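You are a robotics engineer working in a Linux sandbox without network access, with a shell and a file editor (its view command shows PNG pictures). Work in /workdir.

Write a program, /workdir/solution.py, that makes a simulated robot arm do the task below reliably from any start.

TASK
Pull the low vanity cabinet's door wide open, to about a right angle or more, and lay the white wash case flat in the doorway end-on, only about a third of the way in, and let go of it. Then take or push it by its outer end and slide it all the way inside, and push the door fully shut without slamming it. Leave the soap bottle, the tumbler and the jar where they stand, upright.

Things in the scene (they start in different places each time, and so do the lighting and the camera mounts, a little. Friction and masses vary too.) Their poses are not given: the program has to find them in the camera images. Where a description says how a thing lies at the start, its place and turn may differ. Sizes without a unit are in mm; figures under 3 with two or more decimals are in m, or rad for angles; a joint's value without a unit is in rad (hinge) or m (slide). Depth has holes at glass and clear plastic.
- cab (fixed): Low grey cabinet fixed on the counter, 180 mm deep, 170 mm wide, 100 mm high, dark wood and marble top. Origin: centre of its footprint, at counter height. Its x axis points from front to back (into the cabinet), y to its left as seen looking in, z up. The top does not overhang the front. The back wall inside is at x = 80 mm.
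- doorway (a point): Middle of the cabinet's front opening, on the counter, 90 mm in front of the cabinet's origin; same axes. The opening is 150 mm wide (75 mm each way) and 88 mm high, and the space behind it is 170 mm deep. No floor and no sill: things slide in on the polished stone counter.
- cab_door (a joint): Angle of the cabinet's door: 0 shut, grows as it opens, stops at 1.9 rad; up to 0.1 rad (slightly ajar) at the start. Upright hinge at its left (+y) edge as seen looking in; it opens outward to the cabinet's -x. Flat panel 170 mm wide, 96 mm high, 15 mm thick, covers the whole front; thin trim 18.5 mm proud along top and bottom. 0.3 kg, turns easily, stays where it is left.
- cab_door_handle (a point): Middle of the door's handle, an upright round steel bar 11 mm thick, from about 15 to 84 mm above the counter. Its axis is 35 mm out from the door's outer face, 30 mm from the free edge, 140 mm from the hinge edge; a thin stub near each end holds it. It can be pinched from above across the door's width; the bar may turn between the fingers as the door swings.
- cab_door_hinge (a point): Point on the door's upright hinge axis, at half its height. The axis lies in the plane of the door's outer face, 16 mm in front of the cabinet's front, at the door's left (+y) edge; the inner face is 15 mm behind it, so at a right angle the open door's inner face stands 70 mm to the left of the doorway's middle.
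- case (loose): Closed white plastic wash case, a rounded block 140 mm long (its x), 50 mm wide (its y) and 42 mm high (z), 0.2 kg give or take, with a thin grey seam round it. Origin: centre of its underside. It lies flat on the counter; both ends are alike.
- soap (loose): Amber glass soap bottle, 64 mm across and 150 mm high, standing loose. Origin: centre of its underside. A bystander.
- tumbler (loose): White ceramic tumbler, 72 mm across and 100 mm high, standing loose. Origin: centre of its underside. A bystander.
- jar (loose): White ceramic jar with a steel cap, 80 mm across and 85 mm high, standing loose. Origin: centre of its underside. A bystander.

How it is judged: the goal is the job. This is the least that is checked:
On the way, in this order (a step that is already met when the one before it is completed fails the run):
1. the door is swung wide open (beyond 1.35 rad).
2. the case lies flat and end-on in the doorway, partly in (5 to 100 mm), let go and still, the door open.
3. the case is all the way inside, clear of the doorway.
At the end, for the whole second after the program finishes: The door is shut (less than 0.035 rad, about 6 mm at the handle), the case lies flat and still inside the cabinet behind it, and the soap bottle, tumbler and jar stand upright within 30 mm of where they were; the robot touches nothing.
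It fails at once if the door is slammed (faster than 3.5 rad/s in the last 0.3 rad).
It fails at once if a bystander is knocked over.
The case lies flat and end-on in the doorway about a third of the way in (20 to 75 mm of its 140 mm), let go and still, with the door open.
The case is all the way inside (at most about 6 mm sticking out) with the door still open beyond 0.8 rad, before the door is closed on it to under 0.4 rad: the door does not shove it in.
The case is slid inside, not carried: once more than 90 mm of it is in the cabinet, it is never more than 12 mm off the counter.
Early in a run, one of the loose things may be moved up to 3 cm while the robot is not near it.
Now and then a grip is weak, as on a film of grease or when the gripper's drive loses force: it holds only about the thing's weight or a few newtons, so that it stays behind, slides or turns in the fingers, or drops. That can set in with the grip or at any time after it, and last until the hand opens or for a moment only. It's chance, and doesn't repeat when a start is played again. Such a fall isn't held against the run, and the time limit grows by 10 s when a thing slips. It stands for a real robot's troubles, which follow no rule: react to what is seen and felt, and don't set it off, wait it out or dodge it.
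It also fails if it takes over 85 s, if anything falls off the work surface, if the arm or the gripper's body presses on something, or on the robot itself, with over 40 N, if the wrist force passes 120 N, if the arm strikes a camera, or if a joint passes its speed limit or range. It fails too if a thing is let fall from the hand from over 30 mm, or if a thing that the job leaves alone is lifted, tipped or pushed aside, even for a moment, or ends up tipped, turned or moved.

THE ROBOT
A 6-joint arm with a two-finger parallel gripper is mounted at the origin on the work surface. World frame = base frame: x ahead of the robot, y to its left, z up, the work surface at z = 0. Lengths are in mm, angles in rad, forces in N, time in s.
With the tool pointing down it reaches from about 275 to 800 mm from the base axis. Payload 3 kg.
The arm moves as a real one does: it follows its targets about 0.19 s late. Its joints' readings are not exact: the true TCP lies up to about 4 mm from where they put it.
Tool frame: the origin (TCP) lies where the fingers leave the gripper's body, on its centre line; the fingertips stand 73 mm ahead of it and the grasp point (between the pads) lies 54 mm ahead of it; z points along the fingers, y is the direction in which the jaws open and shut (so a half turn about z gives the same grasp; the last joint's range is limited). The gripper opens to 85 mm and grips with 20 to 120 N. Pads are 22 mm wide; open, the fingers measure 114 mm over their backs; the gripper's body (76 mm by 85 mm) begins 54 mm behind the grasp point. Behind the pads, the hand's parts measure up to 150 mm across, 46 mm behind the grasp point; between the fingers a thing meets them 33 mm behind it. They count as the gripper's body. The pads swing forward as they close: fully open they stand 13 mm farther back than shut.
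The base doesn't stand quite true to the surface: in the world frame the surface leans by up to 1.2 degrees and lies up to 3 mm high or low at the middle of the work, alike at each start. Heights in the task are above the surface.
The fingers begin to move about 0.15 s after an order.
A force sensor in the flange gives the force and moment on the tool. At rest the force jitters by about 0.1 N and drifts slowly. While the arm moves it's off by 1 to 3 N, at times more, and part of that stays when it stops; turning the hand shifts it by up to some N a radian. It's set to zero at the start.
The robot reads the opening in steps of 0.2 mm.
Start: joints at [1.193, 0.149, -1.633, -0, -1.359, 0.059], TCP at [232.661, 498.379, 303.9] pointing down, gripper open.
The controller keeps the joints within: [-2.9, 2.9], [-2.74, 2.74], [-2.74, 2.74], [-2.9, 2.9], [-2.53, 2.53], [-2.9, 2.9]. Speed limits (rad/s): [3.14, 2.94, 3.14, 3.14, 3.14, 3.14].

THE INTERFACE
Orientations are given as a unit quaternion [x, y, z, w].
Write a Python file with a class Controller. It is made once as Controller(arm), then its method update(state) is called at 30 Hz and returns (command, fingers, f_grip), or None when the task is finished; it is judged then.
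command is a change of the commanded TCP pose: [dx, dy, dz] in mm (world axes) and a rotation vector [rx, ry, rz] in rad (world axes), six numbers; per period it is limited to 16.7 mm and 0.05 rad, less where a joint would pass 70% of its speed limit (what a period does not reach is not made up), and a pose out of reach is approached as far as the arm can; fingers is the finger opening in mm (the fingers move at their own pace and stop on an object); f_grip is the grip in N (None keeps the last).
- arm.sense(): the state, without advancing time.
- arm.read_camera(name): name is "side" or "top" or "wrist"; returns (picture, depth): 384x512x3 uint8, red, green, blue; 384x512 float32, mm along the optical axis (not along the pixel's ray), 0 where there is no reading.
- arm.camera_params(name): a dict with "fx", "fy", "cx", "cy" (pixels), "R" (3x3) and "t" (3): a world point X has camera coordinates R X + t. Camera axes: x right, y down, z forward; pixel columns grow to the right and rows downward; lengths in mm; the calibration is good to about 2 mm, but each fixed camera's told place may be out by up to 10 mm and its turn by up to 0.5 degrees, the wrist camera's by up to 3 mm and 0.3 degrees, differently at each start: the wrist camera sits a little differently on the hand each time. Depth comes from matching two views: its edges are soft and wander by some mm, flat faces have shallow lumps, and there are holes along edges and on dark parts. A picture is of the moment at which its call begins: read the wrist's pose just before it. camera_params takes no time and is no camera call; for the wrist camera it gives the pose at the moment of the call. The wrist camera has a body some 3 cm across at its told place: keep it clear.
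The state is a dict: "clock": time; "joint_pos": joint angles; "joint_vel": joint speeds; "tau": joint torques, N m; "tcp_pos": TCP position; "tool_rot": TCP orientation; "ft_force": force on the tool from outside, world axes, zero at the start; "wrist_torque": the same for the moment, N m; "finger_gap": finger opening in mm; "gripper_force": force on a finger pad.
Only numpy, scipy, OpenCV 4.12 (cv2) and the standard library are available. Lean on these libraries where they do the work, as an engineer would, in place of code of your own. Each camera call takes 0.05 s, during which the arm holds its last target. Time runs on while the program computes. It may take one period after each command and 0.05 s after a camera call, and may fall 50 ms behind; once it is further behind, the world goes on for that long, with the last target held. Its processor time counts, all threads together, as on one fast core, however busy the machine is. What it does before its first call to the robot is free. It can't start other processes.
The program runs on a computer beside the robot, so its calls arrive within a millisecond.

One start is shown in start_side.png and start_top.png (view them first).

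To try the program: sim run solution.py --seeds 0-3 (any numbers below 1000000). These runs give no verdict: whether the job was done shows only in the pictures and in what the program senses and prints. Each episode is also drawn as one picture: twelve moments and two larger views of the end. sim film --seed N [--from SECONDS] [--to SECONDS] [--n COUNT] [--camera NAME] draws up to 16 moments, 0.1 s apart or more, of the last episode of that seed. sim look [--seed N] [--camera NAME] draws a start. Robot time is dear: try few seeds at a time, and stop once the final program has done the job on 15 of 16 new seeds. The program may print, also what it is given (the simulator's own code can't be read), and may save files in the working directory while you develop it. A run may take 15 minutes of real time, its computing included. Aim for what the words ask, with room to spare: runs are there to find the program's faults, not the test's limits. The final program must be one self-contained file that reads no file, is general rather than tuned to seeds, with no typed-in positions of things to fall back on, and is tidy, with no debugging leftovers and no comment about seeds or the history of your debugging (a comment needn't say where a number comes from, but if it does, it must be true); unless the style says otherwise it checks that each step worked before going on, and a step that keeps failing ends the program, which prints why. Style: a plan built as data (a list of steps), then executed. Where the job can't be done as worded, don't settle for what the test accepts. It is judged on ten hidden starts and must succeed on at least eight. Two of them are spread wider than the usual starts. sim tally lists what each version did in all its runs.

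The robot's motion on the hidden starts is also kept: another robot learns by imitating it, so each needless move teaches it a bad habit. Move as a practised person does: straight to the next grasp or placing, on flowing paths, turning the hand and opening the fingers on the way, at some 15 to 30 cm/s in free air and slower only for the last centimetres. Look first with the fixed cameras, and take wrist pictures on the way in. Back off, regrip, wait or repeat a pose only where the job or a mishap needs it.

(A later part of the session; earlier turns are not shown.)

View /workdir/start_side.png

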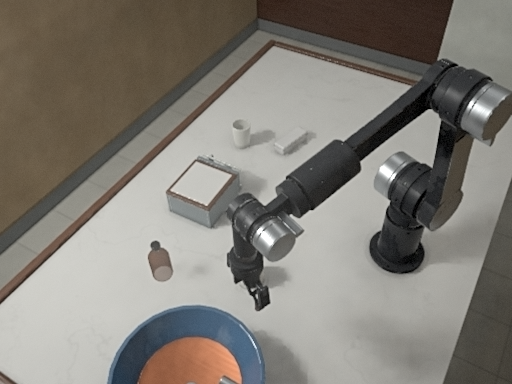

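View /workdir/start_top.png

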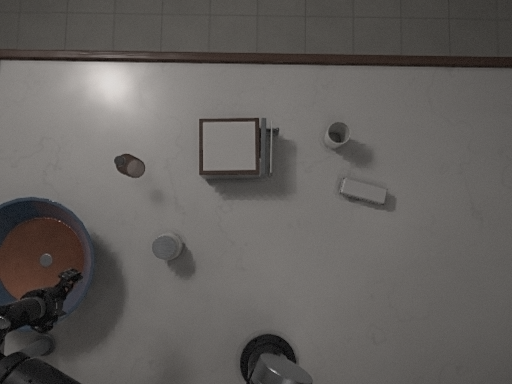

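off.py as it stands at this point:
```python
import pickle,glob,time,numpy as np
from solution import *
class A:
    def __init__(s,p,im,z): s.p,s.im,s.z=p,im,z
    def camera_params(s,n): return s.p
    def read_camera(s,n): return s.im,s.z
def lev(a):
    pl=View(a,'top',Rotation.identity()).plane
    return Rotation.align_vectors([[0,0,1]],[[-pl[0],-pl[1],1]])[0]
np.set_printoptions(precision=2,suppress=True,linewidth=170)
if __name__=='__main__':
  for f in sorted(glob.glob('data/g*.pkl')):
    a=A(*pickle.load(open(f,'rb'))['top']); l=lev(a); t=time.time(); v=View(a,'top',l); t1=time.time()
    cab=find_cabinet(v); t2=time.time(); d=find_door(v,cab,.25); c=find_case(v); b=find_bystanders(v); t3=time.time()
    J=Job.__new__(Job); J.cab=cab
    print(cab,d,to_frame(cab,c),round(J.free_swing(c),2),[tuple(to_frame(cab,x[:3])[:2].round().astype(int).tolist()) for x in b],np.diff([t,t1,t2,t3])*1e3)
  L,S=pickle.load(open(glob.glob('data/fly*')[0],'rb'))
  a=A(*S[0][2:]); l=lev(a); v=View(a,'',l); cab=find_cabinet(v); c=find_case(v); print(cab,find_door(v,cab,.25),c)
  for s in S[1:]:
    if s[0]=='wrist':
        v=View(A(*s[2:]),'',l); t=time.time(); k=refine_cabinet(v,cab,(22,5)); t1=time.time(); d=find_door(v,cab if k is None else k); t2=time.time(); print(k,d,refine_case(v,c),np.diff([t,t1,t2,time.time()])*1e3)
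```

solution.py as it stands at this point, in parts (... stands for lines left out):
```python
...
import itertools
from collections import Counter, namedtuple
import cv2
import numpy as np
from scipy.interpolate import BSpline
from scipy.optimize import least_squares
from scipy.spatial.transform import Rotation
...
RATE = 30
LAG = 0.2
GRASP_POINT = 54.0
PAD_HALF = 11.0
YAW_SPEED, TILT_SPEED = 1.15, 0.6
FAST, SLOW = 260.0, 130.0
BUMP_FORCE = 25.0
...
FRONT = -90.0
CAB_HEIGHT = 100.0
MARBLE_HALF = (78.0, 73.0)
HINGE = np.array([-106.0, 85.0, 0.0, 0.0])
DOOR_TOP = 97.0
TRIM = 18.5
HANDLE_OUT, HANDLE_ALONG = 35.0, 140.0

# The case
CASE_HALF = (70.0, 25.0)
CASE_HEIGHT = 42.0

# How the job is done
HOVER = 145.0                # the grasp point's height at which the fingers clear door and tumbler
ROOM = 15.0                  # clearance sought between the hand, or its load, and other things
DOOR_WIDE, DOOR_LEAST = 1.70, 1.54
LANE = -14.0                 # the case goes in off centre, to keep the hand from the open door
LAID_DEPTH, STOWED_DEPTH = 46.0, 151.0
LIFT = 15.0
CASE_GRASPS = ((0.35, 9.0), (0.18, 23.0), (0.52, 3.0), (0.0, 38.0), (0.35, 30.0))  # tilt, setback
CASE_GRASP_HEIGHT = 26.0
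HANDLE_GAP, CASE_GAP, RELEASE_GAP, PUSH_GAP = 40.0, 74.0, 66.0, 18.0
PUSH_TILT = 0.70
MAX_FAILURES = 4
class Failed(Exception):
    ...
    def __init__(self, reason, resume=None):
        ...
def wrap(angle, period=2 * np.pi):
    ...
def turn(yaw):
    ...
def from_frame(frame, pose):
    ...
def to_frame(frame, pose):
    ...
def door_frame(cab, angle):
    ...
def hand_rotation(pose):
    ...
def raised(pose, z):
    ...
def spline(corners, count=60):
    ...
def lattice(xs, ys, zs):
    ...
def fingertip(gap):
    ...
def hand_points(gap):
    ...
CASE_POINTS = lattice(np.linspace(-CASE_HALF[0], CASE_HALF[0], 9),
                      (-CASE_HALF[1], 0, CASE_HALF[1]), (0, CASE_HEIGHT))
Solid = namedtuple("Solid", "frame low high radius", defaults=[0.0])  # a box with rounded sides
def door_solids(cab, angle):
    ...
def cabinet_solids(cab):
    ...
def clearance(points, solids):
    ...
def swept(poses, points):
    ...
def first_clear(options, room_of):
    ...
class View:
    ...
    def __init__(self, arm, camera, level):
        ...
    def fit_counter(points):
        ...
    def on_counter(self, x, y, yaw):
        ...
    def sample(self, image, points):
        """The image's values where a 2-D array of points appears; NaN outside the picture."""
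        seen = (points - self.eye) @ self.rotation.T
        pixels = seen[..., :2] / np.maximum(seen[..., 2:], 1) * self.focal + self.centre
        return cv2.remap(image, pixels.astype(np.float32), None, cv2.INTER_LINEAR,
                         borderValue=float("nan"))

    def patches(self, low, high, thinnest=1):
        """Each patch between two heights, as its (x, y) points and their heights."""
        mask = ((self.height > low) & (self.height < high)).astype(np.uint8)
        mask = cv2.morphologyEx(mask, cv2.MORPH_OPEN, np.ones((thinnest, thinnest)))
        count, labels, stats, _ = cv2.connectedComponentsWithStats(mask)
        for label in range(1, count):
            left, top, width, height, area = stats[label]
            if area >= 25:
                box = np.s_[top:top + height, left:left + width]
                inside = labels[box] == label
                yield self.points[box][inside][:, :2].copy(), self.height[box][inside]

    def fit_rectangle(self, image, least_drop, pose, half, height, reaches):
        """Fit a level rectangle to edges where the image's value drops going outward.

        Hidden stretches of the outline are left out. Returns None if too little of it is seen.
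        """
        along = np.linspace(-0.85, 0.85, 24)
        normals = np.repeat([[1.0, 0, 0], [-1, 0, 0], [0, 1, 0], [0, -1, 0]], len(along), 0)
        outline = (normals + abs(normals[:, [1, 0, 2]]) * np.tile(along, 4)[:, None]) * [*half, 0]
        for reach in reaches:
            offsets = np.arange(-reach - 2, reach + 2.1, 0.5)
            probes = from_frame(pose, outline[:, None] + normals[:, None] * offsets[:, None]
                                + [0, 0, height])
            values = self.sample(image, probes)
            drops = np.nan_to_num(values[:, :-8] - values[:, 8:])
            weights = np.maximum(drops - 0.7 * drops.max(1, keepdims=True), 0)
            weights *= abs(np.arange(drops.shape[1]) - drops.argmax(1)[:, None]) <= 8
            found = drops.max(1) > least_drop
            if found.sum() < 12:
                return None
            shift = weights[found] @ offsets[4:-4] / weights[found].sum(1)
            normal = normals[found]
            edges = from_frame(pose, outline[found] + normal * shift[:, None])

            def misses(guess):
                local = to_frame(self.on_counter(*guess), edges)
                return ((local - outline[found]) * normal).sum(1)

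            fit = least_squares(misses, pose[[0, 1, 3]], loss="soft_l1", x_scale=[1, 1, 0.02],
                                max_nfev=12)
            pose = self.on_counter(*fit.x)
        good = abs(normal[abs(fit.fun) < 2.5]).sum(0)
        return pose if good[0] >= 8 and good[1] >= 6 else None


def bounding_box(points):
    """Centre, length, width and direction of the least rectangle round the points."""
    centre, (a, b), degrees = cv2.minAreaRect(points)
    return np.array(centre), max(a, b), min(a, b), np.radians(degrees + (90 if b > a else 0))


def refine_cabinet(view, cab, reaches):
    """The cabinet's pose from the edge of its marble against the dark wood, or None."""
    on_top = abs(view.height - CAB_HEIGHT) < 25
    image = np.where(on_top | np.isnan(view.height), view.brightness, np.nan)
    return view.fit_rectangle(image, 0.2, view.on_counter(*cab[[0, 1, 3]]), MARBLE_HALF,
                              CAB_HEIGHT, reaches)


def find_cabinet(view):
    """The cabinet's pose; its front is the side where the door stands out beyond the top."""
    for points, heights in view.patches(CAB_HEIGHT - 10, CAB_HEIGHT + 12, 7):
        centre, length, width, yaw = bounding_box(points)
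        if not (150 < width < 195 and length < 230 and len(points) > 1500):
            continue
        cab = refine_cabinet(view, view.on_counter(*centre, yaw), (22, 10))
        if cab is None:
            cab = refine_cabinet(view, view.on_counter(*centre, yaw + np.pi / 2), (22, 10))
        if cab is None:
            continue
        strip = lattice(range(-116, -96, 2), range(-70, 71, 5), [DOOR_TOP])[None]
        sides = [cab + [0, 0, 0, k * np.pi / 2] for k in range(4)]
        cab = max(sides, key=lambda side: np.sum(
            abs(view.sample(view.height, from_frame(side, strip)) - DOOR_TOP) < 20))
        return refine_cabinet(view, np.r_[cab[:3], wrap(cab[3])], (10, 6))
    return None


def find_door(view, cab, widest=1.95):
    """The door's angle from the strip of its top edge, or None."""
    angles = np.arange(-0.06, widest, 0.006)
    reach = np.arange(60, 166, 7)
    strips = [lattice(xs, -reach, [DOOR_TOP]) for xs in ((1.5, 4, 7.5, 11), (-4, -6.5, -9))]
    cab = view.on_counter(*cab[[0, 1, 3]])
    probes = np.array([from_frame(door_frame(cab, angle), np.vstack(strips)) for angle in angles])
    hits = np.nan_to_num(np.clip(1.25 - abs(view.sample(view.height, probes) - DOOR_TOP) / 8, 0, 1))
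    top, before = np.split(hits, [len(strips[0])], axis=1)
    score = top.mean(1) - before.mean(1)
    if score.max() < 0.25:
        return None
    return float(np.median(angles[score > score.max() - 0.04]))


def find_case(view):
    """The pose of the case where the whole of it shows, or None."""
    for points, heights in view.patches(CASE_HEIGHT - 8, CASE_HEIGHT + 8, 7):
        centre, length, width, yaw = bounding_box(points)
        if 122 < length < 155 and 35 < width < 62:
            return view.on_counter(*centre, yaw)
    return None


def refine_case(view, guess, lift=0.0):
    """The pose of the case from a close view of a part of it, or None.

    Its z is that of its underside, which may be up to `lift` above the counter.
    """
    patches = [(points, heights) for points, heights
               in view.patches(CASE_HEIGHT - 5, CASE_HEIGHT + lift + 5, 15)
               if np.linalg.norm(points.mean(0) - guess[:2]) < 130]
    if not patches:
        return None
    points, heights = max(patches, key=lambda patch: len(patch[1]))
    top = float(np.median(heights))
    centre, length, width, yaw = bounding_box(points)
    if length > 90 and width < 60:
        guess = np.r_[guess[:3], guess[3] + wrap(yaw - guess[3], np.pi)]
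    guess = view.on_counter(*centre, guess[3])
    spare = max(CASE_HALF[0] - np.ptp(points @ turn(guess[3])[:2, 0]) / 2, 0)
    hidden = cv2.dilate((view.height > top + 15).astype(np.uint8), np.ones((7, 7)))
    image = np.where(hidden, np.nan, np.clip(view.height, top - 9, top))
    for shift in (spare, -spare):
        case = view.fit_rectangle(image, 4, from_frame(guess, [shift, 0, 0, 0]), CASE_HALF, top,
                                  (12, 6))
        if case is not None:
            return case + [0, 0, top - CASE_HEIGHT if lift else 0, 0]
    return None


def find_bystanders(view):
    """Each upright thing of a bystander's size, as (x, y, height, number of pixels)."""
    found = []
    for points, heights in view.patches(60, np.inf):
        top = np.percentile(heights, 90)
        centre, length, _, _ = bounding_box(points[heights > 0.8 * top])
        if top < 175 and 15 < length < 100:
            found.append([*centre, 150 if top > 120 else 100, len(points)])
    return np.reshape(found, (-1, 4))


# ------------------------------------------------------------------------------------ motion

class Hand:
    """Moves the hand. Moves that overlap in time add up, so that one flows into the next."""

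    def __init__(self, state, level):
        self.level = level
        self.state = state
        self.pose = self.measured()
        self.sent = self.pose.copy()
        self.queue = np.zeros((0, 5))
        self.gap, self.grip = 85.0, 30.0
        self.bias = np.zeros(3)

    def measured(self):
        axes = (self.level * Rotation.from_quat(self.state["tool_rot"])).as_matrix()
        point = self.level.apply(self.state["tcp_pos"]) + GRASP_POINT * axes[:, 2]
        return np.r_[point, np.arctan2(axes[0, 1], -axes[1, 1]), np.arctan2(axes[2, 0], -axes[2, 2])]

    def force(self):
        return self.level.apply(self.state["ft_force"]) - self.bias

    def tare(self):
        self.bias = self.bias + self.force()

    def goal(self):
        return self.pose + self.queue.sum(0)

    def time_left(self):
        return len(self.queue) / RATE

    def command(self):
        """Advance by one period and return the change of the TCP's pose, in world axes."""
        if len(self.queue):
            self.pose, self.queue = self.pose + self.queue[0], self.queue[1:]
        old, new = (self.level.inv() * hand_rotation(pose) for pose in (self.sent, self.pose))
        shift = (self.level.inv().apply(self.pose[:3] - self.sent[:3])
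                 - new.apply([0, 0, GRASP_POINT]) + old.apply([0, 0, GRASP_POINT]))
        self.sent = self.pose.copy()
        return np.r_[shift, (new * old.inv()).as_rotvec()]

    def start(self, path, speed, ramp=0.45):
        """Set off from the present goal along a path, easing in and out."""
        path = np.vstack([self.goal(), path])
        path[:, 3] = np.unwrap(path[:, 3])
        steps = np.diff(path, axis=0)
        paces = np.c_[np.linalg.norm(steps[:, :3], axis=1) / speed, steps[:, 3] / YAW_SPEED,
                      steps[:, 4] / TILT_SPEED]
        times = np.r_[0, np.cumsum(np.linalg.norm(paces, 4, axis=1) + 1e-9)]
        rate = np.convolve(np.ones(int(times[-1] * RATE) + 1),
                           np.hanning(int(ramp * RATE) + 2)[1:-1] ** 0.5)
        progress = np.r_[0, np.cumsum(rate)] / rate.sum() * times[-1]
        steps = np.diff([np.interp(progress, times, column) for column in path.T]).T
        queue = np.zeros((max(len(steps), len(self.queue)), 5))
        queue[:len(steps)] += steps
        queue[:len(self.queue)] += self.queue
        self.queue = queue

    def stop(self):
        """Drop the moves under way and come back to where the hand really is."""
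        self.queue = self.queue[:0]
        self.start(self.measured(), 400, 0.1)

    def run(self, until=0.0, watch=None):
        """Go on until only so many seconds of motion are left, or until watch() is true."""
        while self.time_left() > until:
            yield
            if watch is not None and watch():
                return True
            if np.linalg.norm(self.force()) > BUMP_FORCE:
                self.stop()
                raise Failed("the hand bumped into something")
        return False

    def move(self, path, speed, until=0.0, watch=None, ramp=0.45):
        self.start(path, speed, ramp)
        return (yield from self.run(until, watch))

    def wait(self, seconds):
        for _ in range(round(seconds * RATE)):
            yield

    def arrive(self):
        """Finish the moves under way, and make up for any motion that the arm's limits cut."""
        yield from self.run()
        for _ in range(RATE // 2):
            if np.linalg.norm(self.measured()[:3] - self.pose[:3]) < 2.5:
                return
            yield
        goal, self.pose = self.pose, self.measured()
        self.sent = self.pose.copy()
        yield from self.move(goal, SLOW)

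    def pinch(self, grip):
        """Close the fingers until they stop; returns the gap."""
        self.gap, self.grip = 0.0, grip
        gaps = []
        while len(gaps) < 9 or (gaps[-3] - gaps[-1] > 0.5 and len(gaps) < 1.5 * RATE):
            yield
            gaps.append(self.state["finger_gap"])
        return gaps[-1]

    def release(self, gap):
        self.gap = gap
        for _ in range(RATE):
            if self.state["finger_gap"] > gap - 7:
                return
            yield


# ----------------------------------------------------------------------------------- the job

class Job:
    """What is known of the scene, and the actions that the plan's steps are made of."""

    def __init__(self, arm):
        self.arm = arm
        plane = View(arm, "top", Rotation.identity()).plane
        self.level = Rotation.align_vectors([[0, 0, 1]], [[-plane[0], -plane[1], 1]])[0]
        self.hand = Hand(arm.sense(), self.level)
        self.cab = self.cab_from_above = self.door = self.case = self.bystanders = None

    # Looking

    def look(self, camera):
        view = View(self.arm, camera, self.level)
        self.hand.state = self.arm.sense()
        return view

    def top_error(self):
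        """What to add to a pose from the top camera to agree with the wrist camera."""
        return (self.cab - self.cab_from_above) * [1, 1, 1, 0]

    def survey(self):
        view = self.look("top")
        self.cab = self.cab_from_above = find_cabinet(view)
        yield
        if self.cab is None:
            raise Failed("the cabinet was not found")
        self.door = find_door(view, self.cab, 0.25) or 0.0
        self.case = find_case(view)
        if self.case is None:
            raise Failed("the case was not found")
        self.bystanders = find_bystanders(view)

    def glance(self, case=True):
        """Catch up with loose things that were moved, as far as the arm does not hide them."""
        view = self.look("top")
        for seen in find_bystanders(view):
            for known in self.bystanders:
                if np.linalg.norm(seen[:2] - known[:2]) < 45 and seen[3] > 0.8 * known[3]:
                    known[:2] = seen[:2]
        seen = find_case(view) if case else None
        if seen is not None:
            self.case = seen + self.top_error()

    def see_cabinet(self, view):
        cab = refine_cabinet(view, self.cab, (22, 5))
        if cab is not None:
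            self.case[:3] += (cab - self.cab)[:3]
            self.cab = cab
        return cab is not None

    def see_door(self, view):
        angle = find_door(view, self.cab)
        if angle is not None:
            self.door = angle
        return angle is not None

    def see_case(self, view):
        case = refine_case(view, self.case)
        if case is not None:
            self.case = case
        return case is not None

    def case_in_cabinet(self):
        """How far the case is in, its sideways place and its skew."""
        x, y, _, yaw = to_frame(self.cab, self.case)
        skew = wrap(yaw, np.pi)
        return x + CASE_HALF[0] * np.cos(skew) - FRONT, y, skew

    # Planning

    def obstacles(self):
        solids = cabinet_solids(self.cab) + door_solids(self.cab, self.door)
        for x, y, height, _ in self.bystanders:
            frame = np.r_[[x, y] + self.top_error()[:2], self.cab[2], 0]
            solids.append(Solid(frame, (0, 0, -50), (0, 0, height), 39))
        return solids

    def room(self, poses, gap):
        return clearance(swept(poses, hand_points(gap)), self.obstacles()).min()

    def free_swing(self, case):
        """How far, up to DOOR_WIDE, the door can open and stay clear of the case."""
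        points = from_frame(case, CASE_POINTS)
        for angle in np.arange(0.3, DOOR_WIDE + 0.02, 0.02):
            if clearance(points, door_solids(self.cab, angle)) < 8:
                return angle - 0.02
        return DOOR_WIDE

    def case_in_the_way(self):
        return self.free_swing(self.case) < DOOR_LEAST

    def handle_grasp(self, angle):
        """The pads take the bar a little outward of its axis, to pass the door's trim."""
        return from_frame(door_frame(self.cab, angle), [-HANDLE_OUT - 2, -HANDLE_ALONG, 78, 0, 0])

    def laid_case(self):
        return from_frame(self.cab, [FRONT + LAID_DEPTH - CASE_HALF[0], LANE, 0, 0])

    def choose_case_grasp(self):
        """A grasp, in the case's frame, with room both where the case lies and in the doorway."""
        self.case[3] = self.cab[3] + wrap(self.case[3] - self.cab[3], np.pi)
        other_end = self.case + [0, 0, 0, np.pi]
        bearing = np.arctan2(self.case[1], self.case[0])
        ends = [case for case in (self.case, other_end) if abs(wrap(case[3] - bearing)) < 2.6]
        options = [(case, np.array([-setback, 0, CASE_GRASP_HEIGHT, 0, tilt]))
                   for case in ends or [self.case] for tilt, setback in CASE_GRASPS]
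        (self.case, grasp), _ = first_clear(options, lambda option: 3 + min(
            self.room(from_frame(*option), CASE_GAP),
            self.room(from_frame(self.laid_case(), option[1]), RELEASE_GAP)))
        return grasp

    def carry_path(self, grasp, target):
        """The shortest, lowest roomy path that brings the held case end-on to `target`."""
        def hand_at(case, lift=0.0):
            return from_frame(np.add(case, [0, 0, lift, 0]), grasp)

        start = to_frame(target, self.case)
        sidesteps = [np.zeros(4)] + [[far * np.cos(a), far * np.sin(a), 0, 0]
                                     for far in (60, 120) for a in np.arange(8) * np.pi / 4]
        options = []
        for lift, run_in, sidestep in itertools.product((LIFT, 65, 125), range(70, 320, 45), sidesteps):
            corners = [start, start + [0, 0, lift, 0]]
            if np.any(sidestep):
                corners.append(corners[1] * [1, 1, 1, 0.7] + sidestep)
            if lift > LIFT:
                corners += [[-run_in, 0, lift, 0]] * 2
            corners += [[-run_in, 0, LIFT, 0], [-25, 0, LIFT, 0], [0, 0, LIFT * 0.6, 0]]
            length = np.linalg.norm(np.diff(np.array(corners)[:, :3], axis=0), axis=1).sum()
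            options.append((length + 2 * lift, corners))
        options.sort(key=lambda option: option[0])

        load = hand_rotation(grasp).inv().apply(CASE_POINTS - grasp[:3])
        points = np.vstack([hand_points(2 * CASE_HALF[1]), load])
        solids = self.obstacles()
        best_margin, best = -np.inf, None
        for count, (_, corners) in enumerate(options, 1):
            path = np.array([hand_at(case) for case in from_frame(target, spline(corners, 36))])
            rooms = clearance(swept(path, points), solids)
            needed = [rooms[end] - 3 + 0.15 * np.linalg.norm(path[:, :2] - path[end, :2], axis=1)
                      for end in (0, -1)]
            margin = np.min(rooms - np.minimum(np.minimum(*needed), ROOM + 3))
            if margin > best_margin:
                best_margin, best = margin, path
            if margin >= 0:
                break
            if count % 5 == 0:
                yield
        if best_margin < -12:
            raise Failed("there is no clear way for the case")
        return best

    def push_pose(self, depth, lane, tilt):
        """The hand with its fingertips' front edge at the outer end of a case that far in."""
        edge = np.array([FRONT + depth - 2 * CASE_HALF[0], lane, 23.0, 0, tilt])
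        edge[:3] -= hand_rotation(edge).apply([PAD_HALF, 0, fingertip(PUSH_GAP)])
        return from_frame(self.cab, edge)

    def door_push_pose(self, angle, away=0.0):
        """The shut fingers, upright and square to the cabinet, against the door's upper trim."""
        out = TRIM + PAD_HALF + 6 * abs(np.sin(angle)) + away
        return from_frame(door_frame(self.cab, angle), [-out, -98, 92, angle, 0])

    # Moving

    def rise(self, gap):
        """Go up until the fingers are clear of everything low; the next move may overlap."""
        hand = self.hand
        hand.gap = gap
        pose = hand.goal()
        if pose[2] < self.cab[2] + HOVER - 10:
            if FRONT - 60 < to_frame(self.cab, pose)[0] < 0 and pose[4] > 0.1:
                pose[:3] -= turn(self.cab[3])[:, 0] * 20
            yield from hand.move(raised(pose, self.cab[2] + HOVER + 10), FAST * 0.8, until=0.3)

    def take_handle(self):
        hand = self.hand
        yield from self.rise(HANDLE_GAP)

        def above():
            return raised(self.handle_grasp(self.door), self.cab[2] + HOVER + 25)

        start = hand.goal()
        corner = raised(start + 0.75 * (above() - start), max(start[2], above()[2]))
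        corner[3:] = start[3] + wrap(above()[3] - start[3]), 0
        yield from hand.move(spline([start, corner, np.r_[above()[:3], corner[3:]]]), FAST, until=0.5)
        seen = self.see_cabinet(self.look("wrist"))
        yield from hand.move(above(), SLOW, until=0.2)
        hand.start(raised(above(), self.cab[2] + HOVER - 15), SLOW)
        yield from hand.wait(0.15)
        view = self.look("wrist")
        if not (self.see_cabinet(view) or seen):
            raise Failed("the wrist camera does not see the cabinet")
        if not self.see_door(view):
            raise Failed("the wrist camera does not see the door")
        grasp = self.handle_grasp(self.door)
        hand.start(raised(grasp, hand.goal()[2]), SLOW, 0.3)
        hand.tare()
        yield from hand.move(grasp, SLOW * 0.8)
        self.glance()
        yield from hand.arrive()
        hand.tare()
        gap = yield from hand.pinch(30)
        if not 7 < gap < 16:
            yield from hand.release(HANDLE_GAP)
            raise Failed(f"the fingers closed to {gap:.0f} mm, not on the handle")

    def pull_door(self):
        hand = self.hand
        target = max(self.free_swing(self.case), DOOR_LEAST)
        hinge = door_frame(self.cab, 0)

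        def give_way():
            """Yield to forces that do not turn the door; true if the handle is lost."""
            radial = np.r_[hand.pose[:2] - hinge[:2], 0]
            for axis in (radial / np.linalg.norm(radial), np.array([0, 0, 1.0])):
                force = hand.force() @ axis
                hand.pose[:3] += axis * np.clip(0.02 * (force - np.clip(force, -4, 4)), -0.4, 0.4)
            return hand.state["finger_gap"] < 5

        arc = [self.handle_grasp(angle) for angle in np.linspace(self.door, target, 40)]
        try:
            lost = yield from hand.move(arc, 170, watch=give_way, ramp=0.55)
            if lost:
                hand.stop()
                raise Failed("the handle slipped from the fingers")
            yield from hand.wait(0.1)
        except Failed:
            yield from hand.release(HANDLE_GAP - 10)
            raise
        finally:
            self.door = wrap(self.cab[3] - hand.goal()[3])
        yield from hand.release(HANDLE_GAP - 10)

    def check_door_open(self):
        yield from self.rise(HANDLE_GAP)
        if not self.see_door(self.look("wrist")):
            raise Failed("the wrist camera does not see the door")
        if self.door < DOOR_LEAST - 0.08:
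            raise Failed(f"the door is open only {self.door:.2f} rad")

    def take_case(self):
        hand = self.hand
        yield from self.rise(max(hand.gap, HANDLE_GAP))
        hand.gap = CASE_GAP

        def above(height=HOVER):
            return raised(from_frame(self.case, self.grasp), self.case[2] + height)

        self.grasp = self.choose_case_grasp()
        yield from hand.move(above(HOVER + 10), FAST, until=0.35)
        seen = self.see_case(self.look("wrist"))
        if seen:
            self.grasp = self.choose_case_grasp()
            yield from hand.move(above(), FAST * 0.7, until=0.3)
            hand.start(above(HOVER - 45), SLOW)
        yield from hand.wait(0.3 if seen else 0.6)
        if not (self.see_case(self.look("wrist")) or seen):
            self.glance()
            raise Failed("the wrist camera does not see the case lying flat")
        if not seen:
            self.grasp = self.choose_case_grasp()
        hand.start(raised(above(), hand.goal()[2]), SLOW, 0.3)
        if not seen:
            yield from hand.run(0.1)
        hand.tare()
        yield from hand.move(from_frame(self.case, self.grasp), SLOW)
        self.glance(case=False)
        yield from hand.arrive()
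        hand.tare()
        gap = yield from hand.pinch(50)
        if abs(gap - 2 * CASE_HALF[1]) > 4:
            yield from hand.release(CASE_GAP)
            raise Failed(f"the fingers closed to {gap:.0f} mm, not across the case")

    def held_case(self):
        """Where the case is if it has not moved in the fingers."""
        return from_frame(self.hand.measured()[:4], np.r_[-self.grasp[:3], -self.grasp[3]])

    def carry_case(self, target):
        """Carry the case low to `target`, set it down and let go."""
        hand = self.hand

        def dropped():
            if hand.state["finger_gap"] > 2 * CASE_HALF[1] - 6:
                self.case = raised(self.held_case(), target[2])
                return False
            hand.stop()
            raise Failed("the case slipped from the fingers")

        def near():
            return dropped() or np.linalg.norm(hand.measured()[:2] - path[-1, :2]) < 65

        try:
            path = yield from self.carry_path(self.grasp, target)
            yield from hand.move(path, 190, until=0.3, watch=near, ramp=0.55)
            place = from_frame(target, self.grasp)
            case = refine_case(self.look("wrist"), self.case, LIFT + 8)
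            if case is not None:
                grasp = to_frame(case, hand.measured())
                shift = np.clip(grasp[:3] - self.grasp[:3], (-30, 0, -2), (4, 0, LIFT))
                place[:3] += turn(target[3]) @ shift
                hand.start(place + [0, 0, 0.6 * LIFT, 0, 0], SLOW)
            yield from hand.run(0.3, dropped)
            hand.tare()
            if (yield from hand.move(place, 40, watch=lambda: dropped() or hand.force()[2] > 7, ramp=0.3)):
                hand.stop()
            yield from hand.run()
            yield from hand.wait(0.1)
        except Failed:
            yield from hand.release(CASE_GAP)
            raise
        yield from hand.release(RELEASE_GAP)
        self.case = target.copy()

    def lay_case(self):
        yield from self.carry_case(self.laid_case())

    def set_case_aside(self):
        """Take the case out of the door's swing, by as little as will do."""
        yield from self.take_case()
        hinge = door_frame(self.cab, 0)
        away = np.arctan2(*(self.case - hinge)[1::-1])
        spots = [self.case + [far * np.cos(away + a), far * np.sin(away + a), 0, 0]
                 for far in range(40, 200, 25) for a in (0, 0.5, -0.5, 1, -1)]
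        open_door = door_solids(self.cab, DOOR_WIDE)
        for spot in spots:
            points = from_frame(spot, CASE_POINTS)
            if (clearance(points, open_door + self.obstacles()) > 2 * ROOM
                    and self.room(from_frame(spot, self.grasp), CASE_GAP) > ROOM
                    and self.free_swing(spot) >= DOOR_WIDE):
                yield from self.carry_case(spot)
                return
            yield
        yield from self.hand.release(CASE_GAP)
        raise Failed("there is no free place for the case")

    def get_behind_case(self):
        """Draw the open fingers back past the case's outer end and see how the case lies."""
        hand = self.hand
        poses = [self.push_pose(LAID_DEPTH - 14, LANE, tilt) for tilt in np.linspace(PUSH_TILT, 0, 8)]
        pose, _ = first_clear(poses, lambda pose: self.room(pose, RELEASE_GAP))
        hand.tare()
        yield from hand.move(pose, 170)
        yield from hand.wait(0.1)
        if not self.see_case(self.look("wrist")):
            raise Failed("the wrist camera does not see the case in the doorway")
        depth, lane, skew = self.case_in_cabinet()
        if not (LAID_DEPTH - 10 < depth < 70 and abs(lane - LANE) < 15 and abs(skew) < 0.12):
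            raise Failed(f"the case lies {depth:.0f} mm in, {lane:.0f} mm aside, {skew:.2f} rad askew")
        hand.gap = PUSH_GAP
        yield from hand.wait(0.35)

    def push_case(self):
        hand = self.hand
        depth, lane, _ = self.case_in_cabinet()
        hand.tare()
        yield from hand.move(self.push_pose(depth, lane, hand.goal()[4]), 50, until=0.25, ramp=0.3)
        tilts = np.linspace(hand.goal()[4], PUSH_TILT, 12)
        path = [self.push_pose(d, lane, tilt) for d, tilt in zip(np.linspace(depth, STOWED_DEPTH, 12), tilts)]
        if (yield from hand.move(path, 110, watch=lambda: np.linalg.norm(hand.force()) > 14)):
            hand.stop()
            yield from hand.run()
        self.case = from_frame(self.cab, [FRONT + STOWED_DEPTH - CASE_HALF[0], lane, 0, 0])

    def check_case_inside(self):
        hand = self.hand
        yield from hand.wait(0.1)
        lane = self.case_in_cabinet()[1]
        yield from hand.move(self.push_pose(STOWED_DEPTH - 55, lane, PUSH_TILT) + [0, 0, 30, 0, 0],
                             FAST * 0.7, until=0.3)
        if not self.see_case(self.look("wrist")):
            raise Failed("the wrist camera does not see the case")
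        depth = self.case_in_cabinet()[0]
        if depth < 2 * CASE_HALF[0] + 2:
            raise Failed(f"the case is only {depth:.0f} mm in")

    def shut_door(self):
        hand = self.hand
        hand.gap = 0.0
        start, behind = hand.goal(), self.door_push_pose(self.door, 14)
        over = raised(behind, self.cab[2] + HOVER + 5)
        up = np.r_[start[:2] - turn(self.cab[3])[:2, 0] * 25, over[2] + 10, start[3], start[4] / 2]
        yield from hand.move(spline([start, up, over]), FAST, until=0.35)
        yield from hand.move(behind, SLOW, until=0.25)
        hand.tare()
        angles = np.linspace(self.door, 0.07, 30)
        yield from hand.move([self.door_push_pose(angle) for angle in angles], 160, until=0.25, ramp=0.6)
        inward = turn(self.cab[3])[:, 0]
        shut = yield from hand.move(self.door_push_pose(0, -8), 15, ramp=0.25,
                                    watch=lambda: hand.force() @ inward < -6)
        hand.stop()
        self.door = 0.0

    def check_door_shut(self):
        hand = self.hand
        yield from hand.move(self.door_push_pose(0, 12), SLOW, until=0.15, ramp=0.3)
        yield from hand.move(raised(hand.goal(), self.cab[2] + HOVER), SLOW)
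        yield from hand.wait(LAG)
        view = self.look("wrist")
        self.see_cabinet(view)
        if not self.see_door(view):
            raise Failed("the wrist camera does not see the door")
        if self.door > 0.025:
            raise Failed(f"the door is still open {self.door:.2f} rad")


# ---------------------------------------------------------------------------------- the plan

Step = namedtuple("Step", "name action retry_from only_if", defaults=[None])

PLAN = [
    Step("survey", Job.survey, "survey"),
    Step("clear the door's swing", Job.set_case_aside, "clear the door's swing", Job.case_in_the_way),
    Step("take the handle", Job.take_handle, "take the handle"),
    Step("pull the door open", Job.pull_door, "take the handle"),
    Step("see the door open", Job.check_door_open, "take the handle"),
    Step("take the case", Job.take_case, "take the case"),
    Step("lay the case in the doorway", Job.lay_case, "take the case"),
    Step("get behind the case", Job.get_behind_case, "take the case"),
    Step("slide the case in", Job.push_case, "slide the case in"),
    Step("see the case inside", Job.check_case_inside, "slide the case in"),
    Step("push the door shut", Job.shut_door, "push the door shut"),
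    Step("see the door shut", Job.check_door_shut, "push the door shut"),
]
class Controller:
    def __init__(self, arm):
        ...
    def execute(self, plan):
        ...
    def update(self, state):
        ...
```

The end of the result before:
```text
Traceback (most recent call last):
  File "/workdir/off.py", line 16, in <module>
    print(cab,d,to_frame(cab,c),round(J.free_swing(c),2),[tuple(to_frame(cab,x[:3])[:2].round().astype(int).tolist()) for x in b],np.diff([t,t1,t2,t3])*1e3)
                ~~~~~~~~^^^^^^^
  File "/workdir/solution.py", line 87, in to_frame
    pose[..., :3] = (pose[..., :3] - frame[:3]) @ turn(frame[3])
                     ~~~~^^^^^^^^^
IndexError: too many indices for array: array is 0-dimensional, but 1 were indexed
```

```bash
cd /workdir; cat > t.py <<'E'
from off import *
for f in sorted(glob.glob('data/g*.pkl'))[:4]:
    a=A(*pickle.load(open(f,'rb'))['top']); v=View(a,'top',lev(a))
    for k in (5,7):
      print(k,[(len(h),np.round(bounding_box(p)[1:3])) for p,h in v.patches(34,50,k)])
E
python3 t.py
```

```text
5 [(455, array([125.,  45.])), (1925, array([215., 184.])), (25, array([17., 13.])), (30, array([22., 12.]))]
7 [(409, array([119.,  44.])), (1821, array([214., 181.]))]
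5 [(590, array([136.,  49.])), (1610, array([198., 170.]))]
7 [(569, array([134.,  49.])), (1021, array([188.,  91.])), (151, array([45., 36.])), (112, array([38., 26.]))]
5 [(553, array([134.,  43.])), (1805, array([198., 181.])), (30, array([18., 14.]))]
7 [(548, array([134.,  43.])), (1167, array([205., 104.])), (549, array([100.,  68.]))]
5 [(547, array([132.,  44.])), (1837, array([225., 167.])), (61, array([31., 21.]))]
7 [(535, array([132.,  44.])), (1715, array([225., 157.]))]
```

```bash
cd /workdir; python3 - <<'E'
s=open('solution.py').read()
s=s.replace('''    for points, heights in view.patches(CASE_HEIGHT - 8, CASE_HEIGHT + 8, 7):
        centre, length, width, yaw = bounding_box(points)
        if 122 < length < 155 and 35 < width < 62:
''','''    for points, heights in view.patches(CASE_HEIGHT - 15, CASE_HEIGHT + 12, 6):
        centre, length, width, yaw = bounding_box(points)
        flat = np.mean(abs(heights - CASE_HEIGHT) < 5) > 0.55
        if flat and 118 < length < 162 and 36 < width < 68:
''')
open('solution.py','w').write(s)
E
python3 off.py; cat > t.py <<'E'
from off import *
for f in sorted(glob.glob('data/g*.pkl')):
    a=A(*pickle.load(open(f,'rb'))['top']); v=View(a,'top',lev(a))
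    print([(len(h),np.round(bounding_box(p)[1:3]),round(float(np.mean(abs(h-42)<5)),2)) for p,h in v.patches(27,54,6) if len(h)>200])
E
python3 t.py
```

```text
[654.47 246.82   2.82   1.44] 0.05999999999999997 [-572.85   54.92    0.02   -0.61] 1.7 [(-514, -172), (198, 122), (86, 247)] [ 5.36 16.17  5.92]
[598.69 133.9    4.02   1.83] None [-416.26  222.69    0.02   -0.75] 1.7 [(-447, -46), (-403, -20), (346, -30), (216, 148)] [ 5.31 11.58  5.23]
[674.04 193.49  11.46   1.4 ] 0.053999999999999965 [-402.35   85.58    0.03    0.38] 1.7 [(-400, -134), (-377, -90), (241, 133), (58, 290)] [ 3.13 11.63  5.71]
[641.32 117.68   4.95   1.66] -0.021000000000000008 [-370.43  196.04    0.16   -0.2 ] 1.7 [(-358, -69), (-323, -32), (303, 68), (230, 210)] [ 3.88 11.93  5.58]
[555.4   91.25  -1.29   1.53] -0.056999999999999995 [-327.67  160.82    0.04   -0.92] 1.62 [(-337, -182), (-301, -145), (312, 60), (271, 209)] [ 3.54 11.72  5.47]
[569.78 187.03   1.45   1.43] 0.05999999999999997 [-375.66   43.3     0.07    0.47] 1.7 [(-385, -249), (-363, -204), (254, 71), (144, 145)] [ 4.91 11.2   4.8 ]
[625.7  218.84  -6.97   1.51] 0.011999999999999983 [-509.48   57.85    0.07    0.35] 1.7 [(-516, -142), (188, 133), (97, 252)] [ 2.81 14.11  4.93]
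[569.91 141.81   6.73   1.57] None [-537.28   48.35    0.21    0.06] 1.7 [(-398, -172), (-370, -130), (310, 64), (245, 209)] [ 4.26 14.84  4.91]
[595.42 250.08   4.82   1.75] 0.07199999999999995 [-579.1   247.32    0.16   -0.99] 1.7 [(-512, 27), (189, 21), (124, 189)] [ 3.17 12.39  6.77]
[644.13 233.61   0.22   1.75] 0.07499999999999996 [-484.21  123.98    0.06   -0.77] 1.7 [(-445, -26), (213, 79), (111, 249)] [ 3.01 12.48  5.43]
[482.26 276.77  -4.11   1.42] -0.009000000000000011 [-577.52  -82.29    0.15    0.81] 1.7 [(-577, -293), (-549, -256), (187, -7), (98, 171)] [ 2.95 15.06  5.13]
[602.03 194.07   6.68   1.46] 0.04799999999999997 [-564.37  135.11    0.03   -0.33] 1.7 [(-442, -157), (-413, -119), (243, 69), (129, 231)] [ 3.74 10.77  5.86]
[569.78 187.03   1.45   1.43] 0.05999999999999997 [ 473.65 -178.69    1.52    1.9 ]
[574.08 188.07   2.42   1.44] 0.032999999999999974 None [ 6.6  11.82  1.18]
[574.08 188.59   2.18   1.44] 0.05099999999999997 None [6.18 7.99 0.86]
[574.12 188.95   1.92   1.45] 0.053999999999999965 None [6.31 8.68 1.09]
[573.96 190.26   3.13   1.44] 0.10199999999999995 None [ 6.29 10.41  0.89]
[574.23 186.92   1.65   1.44] 0.06599999999999998 None [ 7.    8.69 15.47]
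None None None [ 1.47  7.63 19.14]
[(616, array([141.,  54.]), 0.66), (3487, array([752., 197.]), 0.52)]
[(716, array([150.,  53.]), 0.73), (3694, array([779., 186.]), 0.45)]
[(657, array([144.,  45.]), 0.75), (3393, array([765., 194.]), 0.51)]
[(654, array([140.,  48.]), 0.71), (3650, array([235., 196.]), 0.48)]
[(666, array([144.,  55.]), 0.74), (3422, array([224., 195.]), 0.5)]
[(575, array([139.,  45.]), 0.75), (3441, array([793., 205.]), 0.46)]
[(674, array([144.,  50.]), 0.75), (3177, array([223., 212.]), 0.47)]
[(642, array([141.,  45.]), 0.78), (3456, array([231., 199.]), 0.5)]
[(627, array([141.,  54.]), 0.71), (3529, array([231., 206.]), 0.51)]
[(665, array([149.,  54.]), 0.68), (3555, array([790., 191.]), 0.51)]
[(698, array([143.,  58.]), 0.74), (3073, array([790., 208.]), 0.43)]
[(3629, array([782., 205.]), 0.48), (576, array([149.,  48.]), 0.74)]
```

```bash
cd /workdir; cat > t.py <<'E'
from off import *
import solution
L,S=pickle.load(open(glob.glob('data/fly*')[0],'rb'))
a=A(*S[0][2:]); l=lev(a); v=View(a,'',l); cab=find_cabinet(v); c=find_case(v)
ls=solution.least_squares
def f(*a,**k):
    r=ls(*a,**k); print(r.x,r.nfev,r.fun.round(1)); return r
solution.least_squares=f
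v=View(A(*S[8][2:]),'',l); print([(len(h),bounding_box(p),np.median(h)) for p,h in v.patches(37,47,15)]); print(refine_case(v,c))
E
python3 t.py
```

```text
[(8621, (array([ 503.35, -180.17]), 137.0579376220703, 48.49659729003906, np.float64(1.913642763942046)), np.float32(41.500923))]
[ 503.08 -180.93    1.92] 6 [-5.7 -3.7 -3.8 -3.5 -3.2 -2.7 -3.2 -3.3 -3.4 -3.1 -3.1 -3.2 -3.3 -3.1 -3.3 -3.4 -3.4 -3.7 -3.4 -3.6 -3.2 -3.6 -4.2 -5.1 -4.1 -3.8 -3.4 -3.  -3.  -3.6 -4.5 -4.7 -4.4
 -3.3 -3.3 -3.3 -3.8 -3.5 -3.1 -2.8 -2.6 -3.1 -3.5 -3.8 -3.6 -3.3 -3.7 -3.7 -2.1 -1.6 -1.1 -2.1 -3.6 -2.1 -2.3 -2.4 -2.  -2.  -2.  -2.  -1.6 -2.1 -2.5 -1.8 -2.2 -2.5
 -2.8 -2.4 -2.4 -2.7 -1.6 -2.2 -2.  -1.2 -1.2 -1.9 -1.9 -1.7 -1.7 -2.1 -2.2 -2.4 -2.7 -2.6 -2.2 -2.5 -2.8 -2.8 -3.2 -2.7 -2.5 -2.7 -2.2 -1.9 -1.6 -2.2]
[ 503.1  -180.91    1.92] 8 [-4.4 -3.6 -3.7 -3.2 -3.1 -2.9 -3.3 -3.5 -3.4 -3.1 -3.2 -3.3 -3.1 -3.2 -3.3 -3.6 -3.4 -3.6 -3.3 -3.6 -3.2 -3.6 -4.3 -5.3 -4.  -3.7 -3.4 -2.9 -3.1 -4.  -4.8 -4.7 -4.2
 -3.  -3.3 -3.5 -3.7 -3.5 -3.  -2.7 -2.7 -3.2 -3.6 -3.7 -3.6 -3.3 -3.6 -3.7 -1.8 -1.8 -1.4 -1.3 -2.9 -3.1 -1.7 -2.5 -2.1 -2.8 -2.1 -2.2 -1.7 -2.  -2.3 -2.  -1.7 -2.6
 -2.4 -2.8 -2.3 -2.9 -1.9 -2.2 -2.4 -1.9 -1.5 -1.7 -1.7 -1.7 -1.8 -1.4 -2.  -2.  -2.9 -2.6 -2.3 -2.8 -2.5 -2.8 -3.2 -3.2 -2.4 -2.5 -2.5 -1.9 -1.5 -1.8]
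[ 503.12 -180.92    1.91] 9 [-5.6 -3.6 -3.8 -3.5 -3.2 -2.7 -3.2 -3.2 -3.4 -3.1 -3.1 -3.1 -3.3 -3.1 -3.3 -3.4 -3.4 -3.7 -3.4 -3.7 -3.3 -3.6 -4.3 -5.1 -4.2 -3.8 -3.4 -3.  -3.1 -3.6 -4.6 -4.7 -4.4
 -3.3 -3.3 -3.4 -3.8 -3.5 -3.  -2.7 -2.6 -3.  -3.5 -3.7 -3.6 -3.3 -3.6 -3.6 -1.7 -2.  -1.6 -1.1 -2.5 -3.4 -1.9 -2.3 -2.3 -2.5 -2.1 -2.2 -2.1 -1.9 -2.4 -2.2 -2.1 -2.4
 -2.1 -2.6 -1.8 -2.8 -2.  -2.3 -2.5 -1.7 -1.3 -2.  -1.9 -1.8 -1.7 -1.4 -2.1 -2.2 -2.8 -2.6 -2.5 -2.2 -2.4 -3.  -3.4 -3.3 -2.2 -2.4 -2.8 -1.9 -1.9 -1.8]
[ 503.11 -180.91    1.92] 11 [-4.8 -3.6 -3.7 -3.3 -3.2 -2.9 -3.3 -3.4 -3.4 -3.1 -3.2 -3.3 -3.2 -3.2 -3.3 -3.5 -3.4 -3.6 -3.2 -3.7 -3.2 -3.6 -4.2 -5.3 -4.  -3.7 -3.4 -2.9 -3.1 -4.  -4.8 -4.8 -4.2
 -3.1 -3.3 -3.5 -3.7 -3.5 -3.  -2.6 -2.7 -3.2 -3.6 -3.7 -3.6 -3.3 -3.6 -3.7 -1.8 -1.8 -1.4 -1.4 -2.9 -3.1 -1.7 -2.6 -2.1 -2.8 -2.1 -2.2 -1.7 -2.  -2.3 -2.  -1.6 -2.7
 -2.5 -2.8 -2.3 -2.9 -1.8 -2.1 -2.3 -1.9 -1.4 -1.7 -1.6 -1.7 -1.8 -1.4 -2.  -2.  -2.9 -2.6 -2.3 -2.9 -2.5 -2.8 -3.2 -3.2 -2.4 -2.5 -2.6 -1.9 -1.6 -1.8]
None
```

```bash
cd /workdir; python3 - <<'E'
s=open('solution.py').read()
def R(a,b):
    global s
    assert a in s,a
    s=s.replace(a,b)
R("CASE_HEIGHT = 42.0\n","CASE_TOP_HALF = (67.0, 23.0)  # the flat of its top, inside the rounded edges\nCASE_HEIGHT = 42.0\n")
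R('''view.fit_rectangle(image, 4, from_frame(guess, [shift, 0, 0, 0]), CASE_HALF, top,
                                  (12, 6))''','''view.fit_rectangle(image, 4, from_frame(guess, [shift, 0, 0, 0]), CASE_TOP_HALF,
                                  top, (12, 6))''')
R("spare = max(CASE_HALF[0] -","spare = max(CASE_TOP_HALF[0] -")
R("abs(fit.fun) < 2.5","abs(fit.fun) < 3")
R('''    def patches(self, low, high, thinnest=1):''','''    def patches(self, low, high, thinnest=1, bridge=1):''')
R('''        count, labels, stats, _ = cv2.connectedComponentsWithStats(mask)
''','''        joined = cv2.dilate(mask, np.ones((bridge, bridge)))
        count, labels, stats, _ = cv2.connectedComponentsWithStats(joined)
''')
R('''            left, top, width, height, area = stats[label]
            if area >= 25:
                box = np.s_[top:top + height, left:left + width]
                inside = labels[box] == label
''','''            left, top, width, height, _ = stats[label]
            box = np.s_[top:top + height, left:left + width]
            inside = (labels[box] == label) & (mask[box] > 0)
            if inside.sum() >= 25:
''')
R("view.patches(60, np.inf)","view.patches(56, np.inf, bridge=5)")
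R("def find_door(view, cab, widest=1.95):","def find_door(view, cab):")
R("np.arange(-0.06, widest, 0.006)","np.arange(-0.02, 1.95, 0.02)")
R('''    return float(np.median(angles[score > score.max() - 0.04]))
''','''    angle = angles[score.argmax()]
    level = abs(view.height - DOOR_TOP) < 3
    points, heights = view.points[level], view.height[level]
    outside = to_frame(cab, points)[:, 0] < FRONT - 0.5
    for _ in range(3):
        x, y, _ = to_frame(door_frame(cab, angle), points).T
        strip = outside & (abs(x - 7.5) < 13) & (y < -70) & (y > -165)
        if strip.sum() < 60:
            return None
        strip &= abs(heights - np.median(heights[strip])) < 1.2
        angle += np.median((x[strip] - 7.5) / y[strip])
    return float(angle)
''')
R("        self.door = find_door(view, self.cab, 0.25) or 0.0\n","")
R("self.cab = self.cab_from_above = self.door = self.case = self.bystanders = None","self.cab = self.cab_from_above = self.case = self.bystanders = self.grasp = None\n        self.door = 0.0")
open('solution.py','w').write(s)
E
sed -i 's/d=find_door(v,cab,.25)/d=0/; s/find_door(v,cab,.25),//' off.py; python3 off.py
cat > dev.py <<'E'
import sys,pickle,os,time
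sys.path.insert(0,'/workdir')
import numpy as np, solution as S
np.set_printoptions(precision=2,suppress=True,linewidth=170)
class Arm:
    def __init__(s,a): s.a=a; s.shots=[]
    def sense(s): return s.a.sense()
    def camera_params(s,n): s.p=s.a.camera_params(n); return s.p
    def read_camera(s,n):
        t=s.a.sense()['clock']; r=s.a.read_camera(n); s.shots.append((n,t,s.p)+tuple(r)); return r
def spy(name):
    f=getattr(S,name)
    def g(*a,**k):
        r=f(*a,**k); J=C.job
        x=r
        if name=='refine_case' and r is not None: x=S.to_frame(J.cab,r)
        print('   %.2f'%J.hand.state['clock'],name,x if name!='find_door' or r is None else round(r,3)); return r
    setattr(S,name,g)
for n in('refine_case','find_door','refine_cabinet'): spy(n)
class Controller(S.Controller):
    def __init__(s,arm):
        global C; C=s
        s.arm=Arm(arm); s.log=[]; s.job=S.Job(s.arm); s.cur=''
        def w(st):
            def act(j):
                s.cur=st.name; t=j.hand.state['clock']; n=len(s.log)
                try: yield from st.action(j)
                finally:
                    L=s.log[n:]
                    print('%.2f %s: Fmax %.1f gap %.1f jv %.2f'%(t,st.name,max([np.linalg.norm(l[0]['ft_force']) for l in L]+[0]),j.hand.state['finger_gap'],max([abs(l[0]['joint_vel']).max() for l in L]+[0])), *([S.to_frame(j.cab,j.case),[S.to_frame(j.cab,b[:3])[:2].round() for b in j.bystanders]] if st.name=='survey' else [j.grasp] if st.name=='take the case' else []))
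            return st._replace(action=act)
        s.program=s.execute([w(x) for x in S.PLAN])
    def update(s,st):
        r=super().update(st); h=s.job.hand
        s.log.append((st,h.pose.copy(),h.measured(),h.gap,s.cur))
        if r is None:
            n='/workdir/data/r_%d.pkl'%(abs(s.arm.shots[0][2]['t'][0]*100)); print(n)
            pickle.dump((s.log,s.arm.shots,s.job.cab,s.job.level),open(n,'wb'))
        return r
E
sim run dev.py --seeds 4
```

```text
[654.47 246.82   2.82   1.44] 0 [-572.85   54.92    0.02   -0.61] 1.7 [(-514, -171), (198, 122), (86, 247)] [ 7.91 21.36  5.07]
[598.69 133.9    4.02   1.83] 0 [-416.26  222.69    0.02   -0.75] 1.7 [(-430, -34), (346, -30), (216, 148)] [ 5.51 13.41  4.86]
[674.04 193.49  11.46   1.4 ] 0 [-402.35   85.58    0.03    0.38] 1.7 [(-391, -118), (241, 133), (58, 290)] [ 3.45 12.06  4.19]
[641.32 117.68   4.95   1.66] 0 [-370.43  196.04    0.16   -0.2 ] 1.7 [(-348, -55), (303, 68), (230, 210)] [ 4.93 15.4   4.55]
[555.4   91.25  -1.29   1.53] 0 [-327.67  160.82    0.04   -0.92] 1.62 [(-322, -166), (312, 60), (271, 209)] [ 3.97 16.13  4.95]
[569.78 187.03   1.45   1.43] 0 [-375.66   43.3     0.07    0.47] 1.7 [(-378, -235), (254, 71), (144, 145)] [ 4.69 16.53  4.31]
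[625.7  218.84  -6.97   1.51] 0 [-509.48   57.85    0.07    0.35] 1.7 [(-517, -142), (188, 133), (97, 252)] [ 3.99 15.53  4.96]
[569.91 141.81   6.73   1.57] 0 [-537.28   48.35    0.21    0.06] 1.7 [(-386, -156), (310, 64), (245, 209)] [ 3.36 13.06  4.03]
[595.42 250.08   4.82   1.75] 0 [-579.1   247.32    0.16   -0.99] 1.7 [(-512, 27), (189, 21), (124, 189)] [ 3.48 13.17  4.23]
[644.13 233.61   0.22   1.75] 0 [-484.21  123.98    0.06   -0.77] 1.7 [(-445, -26), (213, 79), (111, 249)] [ 2.79 10.93  3.51]
[482.26 276.77  -4.11   1.42] 0 [-577.52  -82.29    0.15    0.81] 1.7 [(-568, -280), (187, -7), (98, 171)] [ 3.28 18.44  4.36]
[602.03 194.07   6.68   1.46] 0 [-564.37  135.11    0.03   -0.33] 1.7 [(-429, -143), (243, 69), (129, 231)] [ 4.95 11.58  5.01]
[569.78 187.03   1.45   1.43] [ 473.65 -178.69    1.52    1.9 ]
[574.08 188.07   2.42   1.44] 0.04489936101718709 None [5.49 5.84 0.96]
[574.08 188.59   2.18   1.44] 0.059551019602686855 None [6.14 5.2  0.9 ]
[574.12 188.95   1.92   1.45] 0.06140036308828158 None [6.15 6.6  0.92]
[573.96 190.26   3.13   1.44] 0.08592282318878518 None [6.48 5.33 0.95]
[574.23 186.92   1.65   1.44] 0.07213717266160248 None [ 6.59  6.27 11.27]
None None [ 503.1  -180.91    2.64    1.92] [1.43 2.39 6.86]
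seed 4: ran (14.27 s)
  peaks (forces smoothed over 0.04 s; joint_speed as a share of its limit): {'wrist_N': 34.34, 'joint_speed': 0.21}
  printed:
       0.10 refine_cabinet [569.75 187.17   1.48   1.43]
       0.10 refine_cabinet [569.74 187.17   1.48   1.43]
    0.05 survey: Fmax 0.1 gap 85.4 jv 0.00 [-374.13   42.68    0.05    0.42] [array([-380., -234.]), array([252.,  71.]), array([144., 145.])]
       2.42 refine_cabinet [573.9  187.66   2.13   1.44]
       2.90 refine_cabinet [574.03 188.36   2.11   1.45]
       2.90 find_door 0.058
    0.13 take the handle: Fmax 52.0 gap 9.7 jv 0.65
    4.35 pull the door open: Fmax 34.4 gap 25.7 jv 0.09
    4.7 s, pull the door open: the hand bumped into something
       5.20 refine_cabinet None
       5.65 refine_cabinet [574.22 188.58   2.03   1.44]
       5.65 find_door 0.067
    4.65 take the handle: Fmax 44.2 gap 9.7 jv 0.30
    7.13 pull the door open: Fmax 30.8 gap 25.7 jv 0.07
    7.4 s, pull the door open: the hand bumped into something
       7.98 refine_cabinet None
       8.43 refine_cabinet [574.1  188.43   2.02   1.44]
       8.43 find_door 0.066
    7.43 take the handle: Fmax 42.8 gap 9.7 jv 0.30
    9.92 pull the door open: Fmax 30.8 gap 25.7 jv 0.07
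    10.2 s, pull the door open: the hand bumped into something
       10.77 refine_cabinet None
       11.22 refine_cabinet [574.19 188.4    2.09   1.44]
       11.22 find_door 0.066
    10.22 take the handle: Fmax 45.4 gap 9.7 jv 0.31
    12.67 pull the door open: Fmax 32.3 gap 25.7 jv 0.08
    13.0 s, pull the door open: the hand bumped into something
    Giving up: 'pull the door open' failed 4 times.
    /workdir/data/r_3825.pkl
seed 4 drawn, picture: /workdir/pics/film_14_4.png
1 run
```

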